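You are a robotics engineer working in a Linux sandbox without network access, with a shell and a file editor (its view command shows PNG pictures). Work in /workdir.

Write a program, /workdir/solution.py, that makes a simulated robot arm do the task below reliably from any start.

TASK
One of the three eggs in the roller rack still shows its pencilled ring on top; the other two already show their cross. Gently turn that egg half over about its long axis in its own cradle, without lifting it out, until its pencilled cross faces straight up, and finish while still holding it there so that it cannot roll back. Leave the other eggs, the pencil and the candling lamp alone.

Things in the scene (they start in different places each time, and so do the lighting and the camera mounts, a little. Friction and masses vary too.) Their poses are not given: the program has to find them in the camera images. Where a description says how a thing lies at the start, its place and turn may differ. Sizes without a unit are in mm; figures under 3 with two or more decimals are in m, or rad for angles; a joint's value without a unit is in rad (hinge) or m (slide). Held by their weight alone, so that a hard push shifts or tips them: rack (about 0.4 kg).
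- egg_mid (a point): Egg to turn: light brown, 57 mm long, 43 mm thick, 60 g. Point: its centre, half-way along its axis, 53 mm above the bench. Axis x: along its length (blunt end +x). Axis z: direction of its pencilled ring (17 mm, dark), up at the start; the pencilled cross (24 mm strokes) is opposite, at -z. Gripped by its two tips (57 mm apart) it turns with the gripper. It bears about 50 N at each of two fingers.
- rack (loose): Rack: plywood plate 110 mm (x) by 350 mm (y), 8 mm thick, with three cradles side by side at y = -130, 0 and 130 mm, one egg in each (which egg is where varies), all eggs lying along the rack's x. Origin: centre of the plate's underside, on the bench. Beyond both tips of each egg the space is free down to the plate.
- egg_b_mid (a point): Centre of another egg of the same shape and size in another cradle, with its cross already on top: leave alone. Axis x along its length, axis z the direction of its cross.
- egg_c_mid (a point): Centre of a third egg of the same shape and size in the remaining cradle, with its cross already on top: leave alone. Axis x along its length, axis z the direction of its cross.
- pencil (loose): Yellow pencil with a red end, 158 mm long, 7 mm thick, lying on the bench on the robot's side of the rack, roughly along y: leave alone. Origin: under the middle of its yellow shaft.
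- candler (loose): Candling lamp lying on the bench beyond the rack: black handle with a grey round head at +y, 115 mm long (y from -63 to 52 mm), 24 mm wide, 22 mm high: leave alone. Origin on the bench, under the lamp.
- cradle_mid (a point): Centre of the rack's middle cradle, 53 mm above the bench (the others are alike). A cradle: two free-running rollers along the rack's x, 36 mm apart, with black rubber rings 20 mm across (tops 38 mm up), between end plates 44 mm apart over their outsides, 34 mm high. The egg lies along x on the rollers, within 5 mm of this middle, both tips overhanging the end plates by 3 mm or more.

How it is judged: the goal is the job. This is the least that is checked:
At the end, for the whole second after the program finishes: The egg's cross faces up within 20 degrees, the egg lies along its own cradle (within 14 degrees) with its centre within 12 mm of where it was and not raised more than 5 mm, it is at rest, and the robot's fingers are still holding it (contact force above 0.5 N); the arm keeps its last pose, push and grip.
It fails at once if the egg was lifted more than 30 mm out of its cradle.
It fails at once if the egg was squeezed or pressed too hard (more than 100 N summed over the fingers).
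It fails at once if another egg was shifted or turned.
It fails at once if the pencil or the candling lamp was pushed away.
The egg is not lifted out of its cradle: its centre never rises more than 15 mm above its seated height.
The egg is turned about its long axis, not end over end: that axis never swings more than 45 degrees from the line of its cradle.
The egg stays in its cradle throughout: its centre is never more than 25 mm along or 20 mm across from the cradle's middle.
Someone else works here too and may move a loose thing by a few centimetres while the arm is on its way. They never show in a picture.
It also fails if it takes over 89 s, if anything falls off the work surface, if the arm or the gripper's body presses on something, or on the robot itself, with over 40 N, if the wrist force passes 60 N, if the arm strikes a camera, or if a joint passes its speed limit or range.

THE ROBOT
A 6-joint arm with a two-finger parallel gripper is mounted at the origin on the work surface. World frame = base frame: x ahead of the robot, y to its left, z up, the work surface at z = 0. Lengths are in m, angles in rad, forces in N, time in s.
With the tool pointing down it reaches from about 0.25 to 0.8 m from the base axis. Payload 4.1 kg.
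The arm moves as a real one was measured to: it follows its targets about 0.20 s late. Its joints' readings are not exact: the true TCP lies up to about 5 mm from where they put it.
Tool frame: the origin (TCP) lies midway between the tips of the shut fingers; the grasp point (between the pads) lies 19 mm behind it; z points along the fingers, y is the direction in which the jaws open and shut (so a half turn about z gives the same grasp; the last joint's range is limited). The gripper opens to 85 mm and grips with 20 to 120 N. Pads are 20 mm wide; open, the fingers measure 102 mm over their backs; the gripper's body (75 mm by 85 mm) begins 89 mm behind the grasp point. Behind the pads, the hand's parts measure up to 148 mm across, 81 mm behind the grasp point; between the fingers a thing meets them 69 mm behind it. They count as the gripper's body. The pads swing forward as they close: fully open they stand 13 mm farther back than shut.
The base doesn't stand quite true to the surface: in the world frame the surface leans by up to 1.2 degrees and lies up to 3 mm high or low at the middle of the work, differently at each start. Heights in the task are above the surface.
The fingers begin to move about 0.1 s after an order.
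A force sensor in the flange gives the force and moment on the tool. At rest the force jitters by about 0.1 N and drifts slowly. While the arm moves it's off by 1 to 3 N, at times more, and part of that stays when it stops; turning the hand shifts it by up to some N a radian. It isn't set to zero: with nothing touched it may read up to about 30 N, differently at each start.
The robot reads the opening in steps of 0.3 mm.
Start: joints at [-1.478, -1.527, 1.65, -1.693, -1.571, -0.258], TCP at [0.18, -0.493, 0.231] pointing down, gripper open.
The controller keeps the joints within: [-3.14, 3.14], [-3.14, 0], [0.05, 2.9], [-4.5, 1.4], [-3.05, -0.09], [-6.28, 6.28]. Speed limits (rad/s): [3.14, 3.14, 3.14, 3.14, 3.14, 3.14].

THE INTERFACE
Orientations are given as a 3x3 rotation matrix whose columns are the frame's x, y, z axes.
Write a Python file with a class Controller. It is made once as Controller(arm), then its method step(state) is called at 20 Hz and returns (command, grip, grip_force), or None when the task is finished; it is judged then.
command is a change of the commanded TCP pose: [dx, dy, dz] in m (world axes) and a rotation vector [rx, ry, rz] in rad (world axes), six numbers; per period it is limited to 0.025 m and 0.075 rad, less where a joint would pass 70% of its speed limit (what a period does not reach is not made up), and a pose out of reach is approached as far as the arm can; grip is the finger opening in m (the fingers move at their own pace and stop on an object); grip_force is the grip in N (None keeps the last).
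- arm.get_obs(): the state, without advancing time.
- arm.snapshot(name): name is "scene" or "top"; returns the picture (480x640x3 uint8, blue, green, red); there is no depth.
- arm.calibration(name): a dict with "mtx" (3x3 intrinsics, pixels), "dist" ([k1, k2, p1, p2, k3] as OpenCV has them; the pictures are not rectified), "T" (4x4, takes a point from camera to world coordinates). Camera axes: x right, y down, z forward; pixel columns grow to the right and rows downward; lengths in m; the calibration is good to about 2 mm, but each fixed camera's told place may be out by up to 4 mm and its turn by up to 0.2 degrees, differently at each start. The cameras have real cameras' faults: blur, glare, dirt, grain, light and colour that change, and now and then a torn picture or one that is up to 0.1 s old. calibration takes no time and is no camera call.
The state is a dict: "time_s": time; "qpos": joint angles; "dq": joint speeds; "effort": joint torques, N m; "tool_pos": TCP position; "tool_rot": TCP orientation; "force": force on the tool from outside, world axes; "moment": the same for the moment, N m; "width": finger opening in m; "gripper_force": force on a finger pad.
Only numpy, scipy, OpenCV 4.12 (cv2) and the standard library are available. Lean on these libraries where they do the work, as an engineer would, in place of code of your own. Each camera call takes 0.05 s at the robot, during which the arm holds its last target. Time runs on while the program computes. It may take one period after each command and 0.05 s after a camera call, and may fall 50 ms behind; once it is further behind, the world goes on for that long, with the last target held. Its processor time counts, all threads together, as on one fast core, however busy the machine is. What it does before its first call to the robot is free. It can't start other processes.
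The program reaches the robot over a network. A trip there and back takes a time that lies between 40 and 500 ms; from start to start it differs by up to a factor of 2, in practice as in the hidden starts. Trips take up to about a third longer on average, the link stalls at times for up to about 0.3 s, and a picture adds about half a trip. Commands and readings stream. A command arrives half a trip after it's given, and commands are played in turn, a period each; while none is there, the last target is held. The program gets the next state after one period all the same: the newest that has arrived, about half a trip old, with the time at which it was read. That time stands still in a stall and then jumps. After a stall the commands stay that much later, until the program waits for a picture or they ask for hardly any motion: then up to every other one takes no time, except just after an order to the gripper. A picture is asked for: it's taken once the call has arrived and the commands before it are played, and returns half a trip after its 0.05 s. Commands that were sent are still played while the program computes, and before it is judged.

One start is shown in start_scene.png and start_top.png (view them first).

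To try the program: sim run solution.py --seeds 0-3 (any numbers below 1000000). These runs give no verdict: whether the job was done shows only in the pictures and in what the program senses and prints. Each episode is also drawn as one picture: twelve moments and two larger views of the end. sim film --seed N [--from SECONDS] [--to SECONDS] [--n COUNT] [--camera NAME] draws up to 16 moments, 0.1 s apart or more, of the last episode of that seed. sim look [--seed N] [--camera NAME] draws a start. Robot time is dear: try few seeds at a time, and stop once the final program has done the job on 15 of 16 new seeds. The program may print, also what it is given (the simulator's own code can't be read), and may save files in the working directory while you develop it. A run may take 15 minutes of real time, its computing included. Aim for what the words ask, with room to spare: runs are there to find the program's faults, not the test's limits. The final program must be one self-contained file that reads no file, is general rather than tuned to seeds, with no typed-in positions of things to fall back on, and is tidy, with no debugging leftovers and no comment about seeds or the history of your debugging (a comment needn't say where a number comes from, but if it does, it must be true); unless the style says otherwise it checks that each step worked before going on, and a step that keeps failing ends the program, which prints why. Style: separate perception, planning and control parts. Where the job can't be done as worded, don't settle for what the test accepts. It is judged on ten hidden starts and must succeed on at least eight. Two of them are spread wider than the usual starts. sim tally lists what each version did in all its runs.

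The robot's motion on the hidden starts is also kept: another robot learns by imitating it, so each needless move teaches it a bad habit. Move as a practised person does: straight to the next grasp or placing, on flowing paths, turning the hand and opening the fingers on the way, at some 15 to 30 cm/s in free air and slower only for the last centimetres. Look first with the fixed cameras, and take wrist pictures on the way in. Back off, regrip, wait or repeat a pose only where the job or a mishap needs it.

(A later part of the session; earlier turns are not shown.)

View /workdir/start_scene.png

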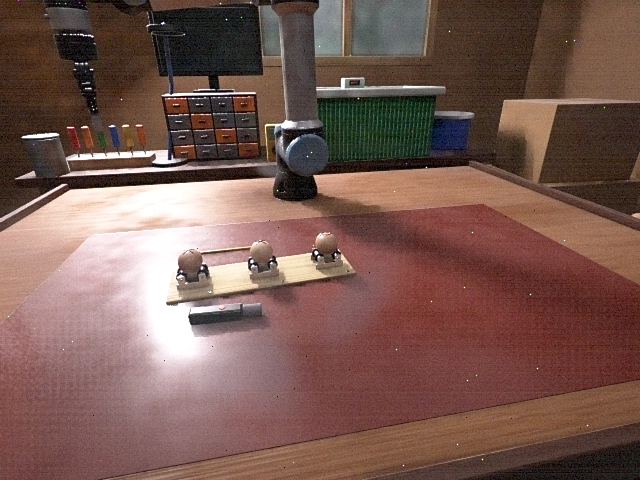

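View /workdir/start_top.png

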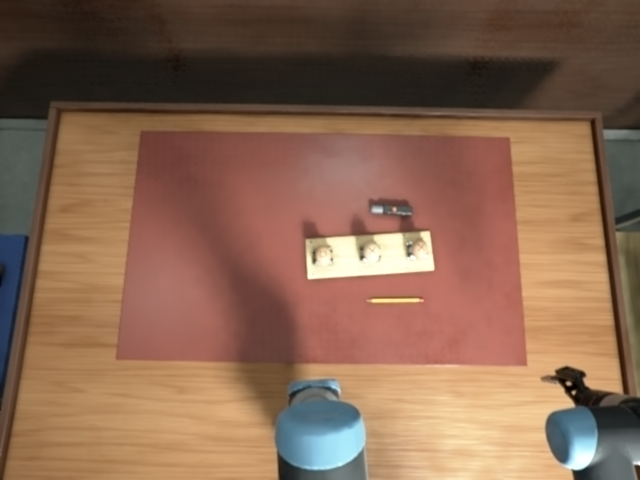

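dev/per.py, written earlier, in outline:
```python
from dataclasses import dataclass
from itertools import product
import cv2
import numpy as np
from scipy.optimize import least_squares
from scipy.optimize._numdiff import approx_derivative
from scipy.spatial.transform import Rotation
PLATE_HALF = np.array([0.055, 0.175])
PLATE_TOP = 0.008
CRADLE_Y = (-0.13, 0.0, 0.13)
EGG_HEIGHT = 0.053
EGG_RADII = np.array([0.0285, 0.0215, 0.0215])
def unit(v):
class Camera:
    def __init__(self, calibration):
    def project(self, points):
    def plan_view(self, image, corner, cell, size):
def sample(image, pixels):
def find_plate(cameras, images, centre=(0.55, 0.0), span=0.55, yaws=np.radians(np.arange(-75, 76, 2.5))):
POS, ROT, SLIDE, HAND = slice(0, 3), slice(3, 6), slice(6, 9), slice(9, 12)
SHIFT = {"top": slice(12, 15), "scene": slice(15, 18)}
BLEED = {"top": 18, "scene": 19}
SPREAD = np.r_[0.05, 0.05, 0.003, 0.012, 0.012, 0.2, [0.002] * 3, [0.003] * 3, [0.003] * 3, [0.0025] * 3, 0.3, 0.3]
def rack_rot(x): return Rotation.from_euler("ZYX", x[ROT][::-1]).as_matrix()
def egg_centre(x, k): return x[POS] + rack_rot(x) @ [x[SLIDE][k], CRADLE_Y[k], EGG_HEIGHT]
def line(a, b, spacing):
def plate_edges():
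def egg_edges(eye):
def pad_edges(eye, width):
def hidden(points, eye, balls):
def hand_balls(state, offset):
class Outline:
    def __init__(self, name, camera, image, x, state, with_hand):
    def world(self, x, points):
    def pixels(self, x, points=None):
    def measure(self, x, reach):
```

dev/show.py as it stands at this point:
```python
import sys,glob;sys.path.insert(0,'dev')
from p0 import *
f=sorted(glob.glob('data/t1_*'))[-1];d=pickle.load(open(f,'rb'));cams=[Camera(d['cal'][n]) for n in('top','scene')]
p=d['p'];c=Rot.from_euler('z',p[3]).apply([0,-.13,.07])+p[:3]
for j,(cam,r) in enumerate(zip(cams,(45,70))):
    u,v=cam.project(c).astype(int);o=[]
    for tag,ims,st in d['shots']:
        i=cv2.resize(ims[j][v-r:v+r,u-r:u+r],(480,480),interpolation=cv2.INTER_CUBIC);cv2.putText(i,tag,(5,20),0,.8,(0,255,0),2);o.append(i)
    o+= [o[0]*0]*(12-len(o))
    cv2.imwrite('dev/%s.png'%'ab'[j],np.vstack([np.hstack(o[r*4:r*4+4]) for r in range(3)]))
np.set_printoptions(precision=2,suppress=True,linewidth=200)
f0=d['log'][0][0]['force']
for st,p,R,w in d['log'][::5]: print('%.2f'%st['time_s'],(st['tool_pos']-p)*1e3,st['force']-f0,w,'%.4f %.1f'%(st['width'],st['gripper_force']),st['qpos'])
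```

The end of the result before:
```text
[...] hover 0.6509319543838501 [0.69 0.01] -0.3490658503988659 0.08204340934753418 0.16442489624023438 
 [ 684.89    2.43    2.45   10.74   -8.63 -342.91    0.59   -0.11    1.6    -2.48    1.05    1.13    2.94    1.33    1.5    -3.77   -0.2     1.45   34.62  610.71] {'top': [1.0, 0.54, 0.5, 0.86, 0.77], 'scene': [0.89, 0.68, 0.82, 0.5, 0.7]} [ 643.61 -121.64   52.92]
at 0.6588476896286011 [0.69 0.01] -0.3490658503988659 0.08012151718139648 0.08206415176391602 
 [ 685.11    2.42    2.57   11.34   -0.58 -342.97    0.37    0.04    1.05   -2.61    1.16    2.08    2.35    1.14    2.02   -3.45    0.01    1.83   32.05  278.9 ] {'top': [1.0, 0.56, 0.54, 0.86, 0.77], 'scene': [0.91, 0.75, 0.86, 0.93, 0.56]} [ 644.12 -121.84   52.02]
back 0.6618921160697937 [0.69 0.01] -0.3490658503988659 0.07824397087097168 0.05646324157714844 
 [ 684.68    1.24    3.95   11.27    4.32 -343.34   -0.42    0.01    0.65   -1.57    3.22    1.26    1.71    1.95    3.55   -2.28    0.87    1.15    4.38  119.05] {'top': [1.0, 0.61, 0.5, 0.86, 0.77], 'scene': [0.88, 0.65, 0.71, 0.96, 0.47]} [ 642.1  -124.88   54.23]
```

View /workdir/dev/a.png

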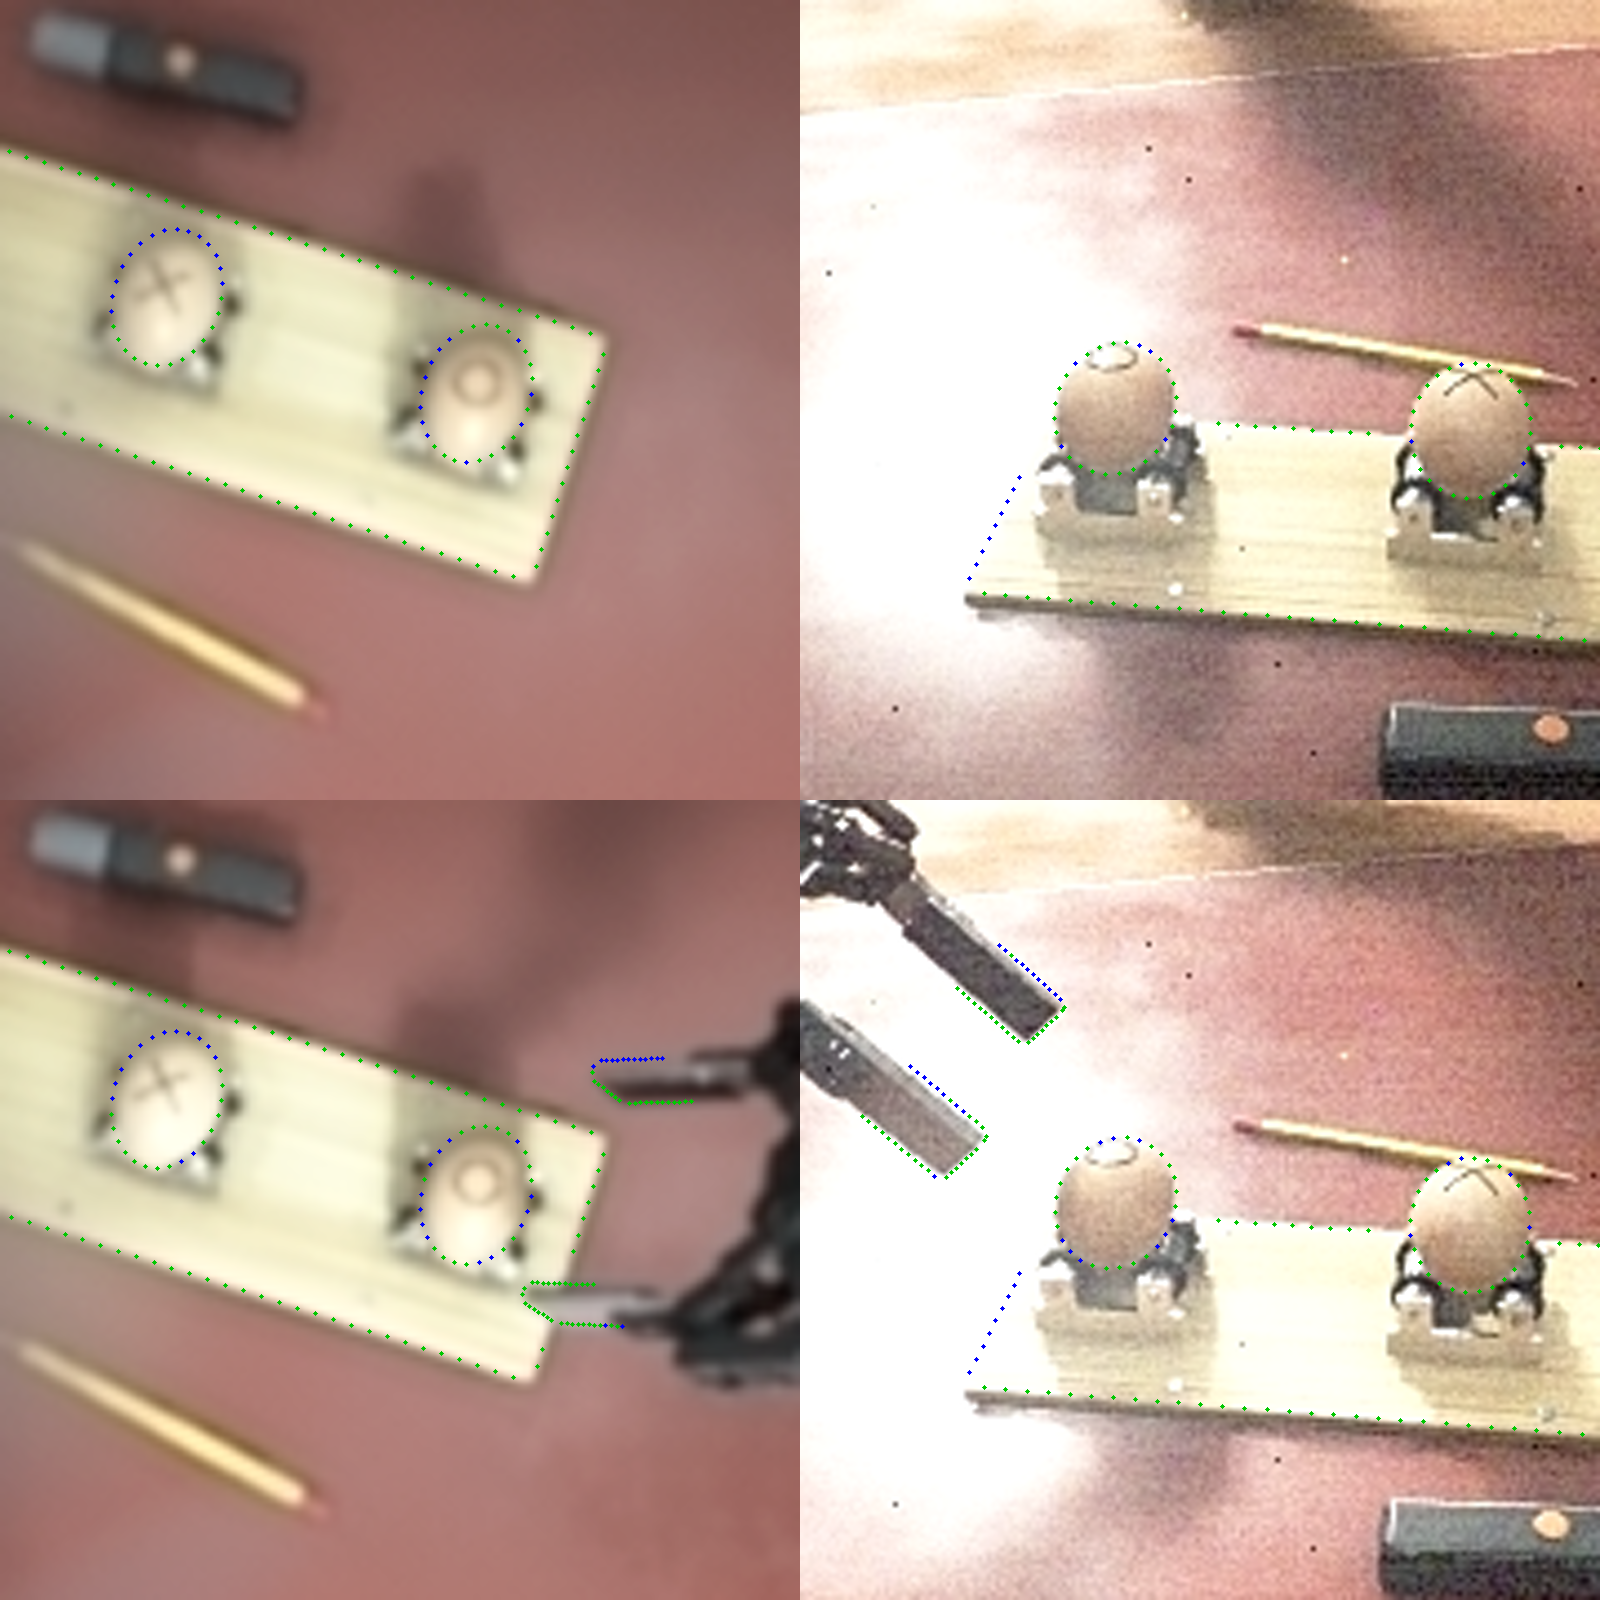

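```bash
cd /workdir; for s in $(seq 24 95); do for c in top scene; do f=$(sim look --seed $s --camera $c | awk '{print $2}'); mv $f looks/${c}_$s.png; done; done; rm -f pics/look_*
cat > dev/selfcal.py <<'E'
import sys,glob,pickle,time;sys.path.insert(0,'dev')
import per
from per import *
d=pickle.load(open('data/g_1799223075201.pkl','rb'));st=d['obs'];out={}
per.SPREAD[:6]=[.05,.05,.05,.05,.05,.2];per.SPREAD[12:18]=1e-5
for s in range(96):
    res={}
    for n in('top','scene'):
        im=cv2.imread(f'looks/{n}_{s}.png');cands=[]
        for a,dz in ([(0,0),(0,.03),(0,-.03)] if n=='top' else product(np.radians([-6,-3,0,3]),(-.05,-.025,0,.025))):
            c=Camera(d['cal'][n]);c.rot=c.rot@Rotation.from_euler('x',-a).as_matrix();c.pos=c.pos+[0,0,dz]
            cands.append((*find_plate({n:c},{n:im},span=.45,yaws=np.radians(np.arange(-45,46,3))),c))
        cands.sort(key=lambda c:-c[0]);best=(-1,)
        for sc,xy,yaw,c in cands[:4]:
            x=np.zeros(20);x[:2]=xy;x[5]=yaw
            for it in range(2):x,q=fit({n:c},{n:im},x,{n:st},False)
            v=q[n][0]*3+sum(q[n][1:4])
            if v>best[0]:best=(v,x,c,q)
        v,x,c,q=best;R=rack_rot(x);T=np.eye(4);T[:3,:3]=R.T@c.rot;T[:3,3]=R.T@(c.pos-x[:3])+[.55,0,0]
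        res[n]=dict(mtx=c.mtx,dist=c.dist,T=T);res[n+'q']=q[n]
    out[s]=res;print(s,res['topq'],res['sceneq'],flush=True)
pickle.dump(out,open('data/selfcal.pkl','wb'))
E
OMP_NUM_THREADS=1 python3 dev/selfcal.py | awk '$2<"[0.8" || $7<"[0.7"'
```

```text
1 [1.0, 0.57, 0.89, 0.64, -1] [0.62, 0.5, 0.43, 0.32, -1]
5 [1.0, 0.71, 0.68, 0.46, -1] [0.57, 0.46, 0.54, 0.39, -1]
7 [1.0, 0.57, 0.71, 0.86, -1] [0.65, 0.0, 0.0, 0.0, -1]
9 [0.99, 0.5, 0.39, 0.32, -1] [0.62, 0.14, 0.04, 0.36, -1]
11 [1.0, 0.68, 0.54, 0.46, -1] [0.6, 0.04, 0.18, 0.43, -1]
12 [1.0, 0.68, 0.61, 0.5, -1] [0.26, 0.18, 0.21, 0.39, -1]
15 [1.0, 0.64, 0.68, 0.61, -1] [0.64, 0.0, 0.14, 0.11, -1]
21 [1.0, 0.75, 0.68, 0.79, -1] [0.64, 0.0, 0.0, 0.0, -1]
24 [1.0, 0.46, 0.61, 0.57, -1] [0.64, 0.25, 0.21, 0.14, -1]
25 [1.0, 0.75, 0.61, 0.61, -1] [0.37, 0.32, 0.39, 0.18, -1]
26 [1.0, 0.64, 0.71, 0.68, -1] [0.58, 0.39, 0.46, 0.25, -1]
29 [1.0, 0.46, 0.43, 0.68, -1] [0.14, 0.11, 0.21, 0.11, -1]
31 [0.99, 0.68, 0.75, 0.82, -1] [0.17, 0.25, 0.11, 0.43, -1]
34 [1.0, 0.57, 0.54, 0.64, -1] [0.66, 0.21, 0.29, 0.0, -1]
38 [1.0, 0.68, 0.75, 0.79, -1] [0.49, 0.29, 0.29, 0.14, -1]
39 [1.0, 0.71, 0.71, 0.43, -1] [0.61, 0.18, 0.21, 0.0, -1]
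42 [1.0, 0.61, 0.5, 0.57, -1] [0.65, 0.0, 0.25, 0.32, -1]
48 [1.0, 0.39, 0.5, 0.57, -1] [0.6, 0.68, 0.43, 0.36, -1]
49 [1.0, 0.68, 0.89, 0.89, -1] [0.65, 0.0, 0.14, 0.18, -1]
51 [1.0, 0.43, 0.68, 0.75, -1] [0.65, 0.39, 0.04, 0.04, -1]
55 [1.0, 0.54, 0.36, 0.61, -1] [0.47, 0.36, 0.29, 0.54, -1]
57 [1.0, 0.68, 0.71, 0.82, -1] [0.52, 0.32, 0.0, 0.36, -1]
61 [1.0, 0.39, 0.46, 0.57, -1] [0.66, 0.36, 0.07, 0.0, -1]
63 [1.0, 0.54, 0.54, 0.61, -1] [0.67, 0.64, 0.46, 0.75, -1]
64 [1.0, 0.75, 0.5, 0.57, -1] [0.37, 0.39, 0.29, 0.21, -1]
65 [1.0, 0.64, 0.64, 0.64, -1] [0.54, 0.39, 0.29, 0.11, -1]
67 [1.0, 0.75, 0.64, 0.54, -1] [0.42, 0.11, 0.25, 0.25, -1]
69 [1.0, 0.54, 0.71, 0.68, -1] [0.6, 0.11, 0.11, 0.25, -1]
72 [1.0, 0.71, 0.82, 0.64, -1] [0.65, 0.0, 0.0, 0.25, -1]
75 [1.0, 0.79, 0.46, 0.82, -1] [0.57, 0.0, 0.0, 0.11, -1]
76 [1.0, 0.75, 0.82, 0.68, -1] [0.53, 0.04, 0.21, 0.32, -1]
77 [1.0, 0.79, 0.71, 0.75, -1] [0.67, 0.0, 0.57, 0.68, -1]
81 [1.0, 0.61, 0.5, 0.46, -1] [0.63, 0.0, 0.04, 0.11, -1]
83 [1.0, 0.54, 0.75, 0.75, -1] [0.31, 0.36, 0.36, 0.39, -1]
86 [1.0, 0.57, 0.64, 0.79, -1] [0.21, 0.14, 0.11, 0.43, -1]
88 [1.0, 0.54, 0.68, 0.61, -1] [0.69, 0.0, 0.0, 0.0, -1]
93 [1.0, 0.54, 0.64, 0.61, -1] [0.55, 0.11, 0.29, 0.39, -1]
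95 [1.0, 0.39, 0.64, 0.43, -1] [0.64, 0.0, 0.07, 0.11, -1]
```

```bash
cd /workdir; cat > dev/selfcal2.py <<'E'
import sys,glob,pickle,time;sys.path.insert(0,'dev')
import per
from per import *
from multiprocessing import Pool
d=pickle.load(open('data/g_1799223075201.pkl','rb'));st=d['obs'];out=pickle.load(open('data/selfcal.pkl','rb'))
per.SPREAD[:6]=[.05,.05,.05,.05,.05,.2];per.SPREAD[12:18]=1e-5
n='scene'
def job(s):
    res=out[s];val=lambda q:q[0]*3+sum(q[1:4])
    if val(res['sceneq'])>4.8:return res
    im=cv2.imread(f'looks/{n}_{s}.png');cands=[];rng=np.random.default_rng(s)
    for i in range(70):
        c=Camera(d['cal'][n]);c.rot=c.rot@Rotation.from_euler('xz',[rng.uniform(-.06,.13),rng.uniform(-.05,.05)]).as_matrix();c.pos=c.pos+[0,0,rng.uniform(-.07,.04)]
        cands.append((*find_plate({n:c},{n:im},span=.42,yaws=np.radians(np.arange(-39,40,3))),c))
    cands.sort(key=lambda c:-c[0]);best=val(res['sceneq'])
    for sc,xy,yaw,c in cands[:25]:
        x=np.zeros(20);x[:2]=xy;x[5]=yaw
        try:
            for it in range(2):x,q=fit({n:c},{n:im},x,{n:st},False)
        except Exception:continue
        if val(q[n])>best:
            best=val(q[n]);R=rack_rot(x);T=np.eye(4);T[:3,:3]=R.T@c.rot;T[:3,3]=R.T@(c.pos-x[:3])+[.55,0,0]
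            res[n]=dict(mtx=c.mtx,dist=c.dist,T=T);res[n+'q']=q[n]
        if best>5:break
    if best<4.6:print(s,res['sceneq'])
    return res
with Pool(4) as p:r=p.map(job,range(96))
pickle.dump(dict(enumerate(r)),open('data/selfcal.pkl','wb'))
E
OMP_NUM_THREADS=1 OPENBLAS_NUM_THREADS=1 python3 dev/selfcal2.py
cat > dev/sheet.py <<'E'
import sys,glob,pickle,time;sys.path.insert(0,'dev')
from per import *
sc=pickle.load(open('data/selfcal.pkl','rb'));x=np.zeros(20);x[0]=.55
for pg in(0,1):
  cells=[]
  for s in range(pg*48,pg*48+48):
    row=[]
    for n,r in(('top',.036),('scene',.032)):
        c=Camera(sc[s][n]);im=cv2.imread(f'looks/{n}_{s}.png')
        for k in range(3):
            e=egg_centre(x,k);z=c.mtx[0,0]/((e-c.pos)@c.rot[:,2]);w=int(2*r*z)
            row.append(cv2.resize(cv2.getRectSubPix(im,(w,w),tuple(c.project(e))),(100,100),interpolation=cv2.INTER_CUBIC))
    row=np.hstack(row+[np.zeros((100,20,3),np.uint8)]);cv2.putText(row,str(s),(2,14),0,.5,(255,0,0),2);cells.append(row)
  cv2.imwrite('dev/%s.png'%'ab'[pg],np.vstack([np.hstack(cells[r*3:r*3+3]) for r in range(16)]))
E
python3 dev/sheet.py
```

View /workdir/dev/a.png

View /workdir/dev/b.png

```text
0 [0.74, 0.68, 0.04, 0.11, -1]
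5 [0.66, 0.46, 0.46, 0.43, -1]
24 [0.75, 0.14, 0.43, 0.61, -1]
25 [0.51, 0.21, 0.18, 0.11, -1]
27 [0.9, 0.29, 0.46, 0.54, -1]
28 [0.78, 0.54, 0.64, 0.64, -1]
29 [0.71, 0.14, 0.0, 0.0, -1]
54 [0.79, 0.39, 0.29, 0.57, -1]
55 [0.8, 0.18, 0.21, 0.29, -1]
57 [0.73, 0.29, 0.43, 0.32, -1]
58 [0.8, 0.54, 0.25, 0.29, -1]
72 [0.74, 0.0, 0.11, 0.11, -1]
73 [0.88, 0.43, 0.32, 0.39, -1]
76 [0.69, 0.0, 0.21, 0.18, -1]
6 [0.77, 0.71, 0.61, 0.57, -1]
7 [0.72, 0.0, 0.0, 0.0, -1]
8 [0.89, 0.39, 0.68, 0.57, -1]
9 [0.79, 0.0, 0.25, 0.14, -1]
10 [0.82, 0.0, 0.11, 0.21, -1]
11 [0.69, 0.89, 0.86, 0.61, -1]
42 [0.65, 0.0, 0.25, 0.32, -1]
48 [0.91, 0.43, 0.43, 0.71, -1]
49 [0.62, 0.07, 0.21, 0.32, -1]
50 [0.83, 0.36, 0.5, 0.57, -1]
51 [0.86, 0.5, 0.39, 0.43, -1]
52 [0.9, 0.39, 0.29, 0.57, -1]
79 [0.89, 0.46, 0.46, 0.54, -1]
80 [0.76, 0.46, 0.89, 0.57, -1]
81 [0.63, 0.0, 0.04, 0.11, -1]
82 [0.87, 0.57, 0.43, 0.43, -1]
83 [0.78, 0.25, 0.29, 0.11, -1]
12 [0.68, 0.0, 0.04, 0.21, -1]
13 [0.79, 0.36, 0.29, 0.36, -1]
14 [0.86, 0.43, 0.43, 0.46, -1]
15 [0.66, 0.0, 0.11, 0.18, -1]
17 [0.8, 0.5, 0.18, 0.0, -1]
37 [0.77, 0.5, 0.75, 0.57, -1]
38 [0.49, 0.29, 0.29, 0.14, -1]
39 [0.7, 0.21, 0.18, 0.39, -1]
61 [0.78, 0.25, 0.0, 0.0, -1]
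62 [0.79, 0.25, 0.0, 0.0, -1]
65 [0.75, 0.5, 0.36, 0.39, -1]
85 [0.77, 0.61, 0.64, 0.5, -1]
86 [0.68, 0.18, 0.11, 0.29, -1]
87 [1.0, 0.18, 0.68, 0.36, -1]
88 [0.7, 0.04, 0.0, 0.0, -1]
89 [0.76, 0.07, 0.54, 0.36, -1]
18 [0.76, 0.25, 0.18, 0.29, -1]
21 [0.68, 0.0, 0.0, 0.0, -1]
22 [0.91, 0.43, 0.36, 0.36, -1]
30 [0.71, 0.21, 0.29, 0.39, -1]
31 [0.17, 0.25, 0.11, 0.43, -1]
33 [0.77, 0.61, 0.54, 0.57, -1]
34 [0.74, 0.25, 0.43, 0.0, -1]
35 [0.82, 0.46, 0.21, 0.32, -1]
66 [0.76, 0.29, 0.29, 0.54, -1]
67 [0.92, 0.43, 0.36, 0.36, -1]
68 [0.87, 0.61, 0.64, 0.54, -1]
69 [0.8, 0.61, 0.61, 0.68, -1]
70 [0.72, 0.5, 0.43, 0.32, -1]
90 [0.82, 0.46, 0.21, 0.46, -1]
91 [0.73, 0.43, 0.36, 0.43, -1]
94 [0.86, 0.57, 0.29, 0.5, -1]
95 [0.65, 0.0, 0.11, 0.11, -1]
```

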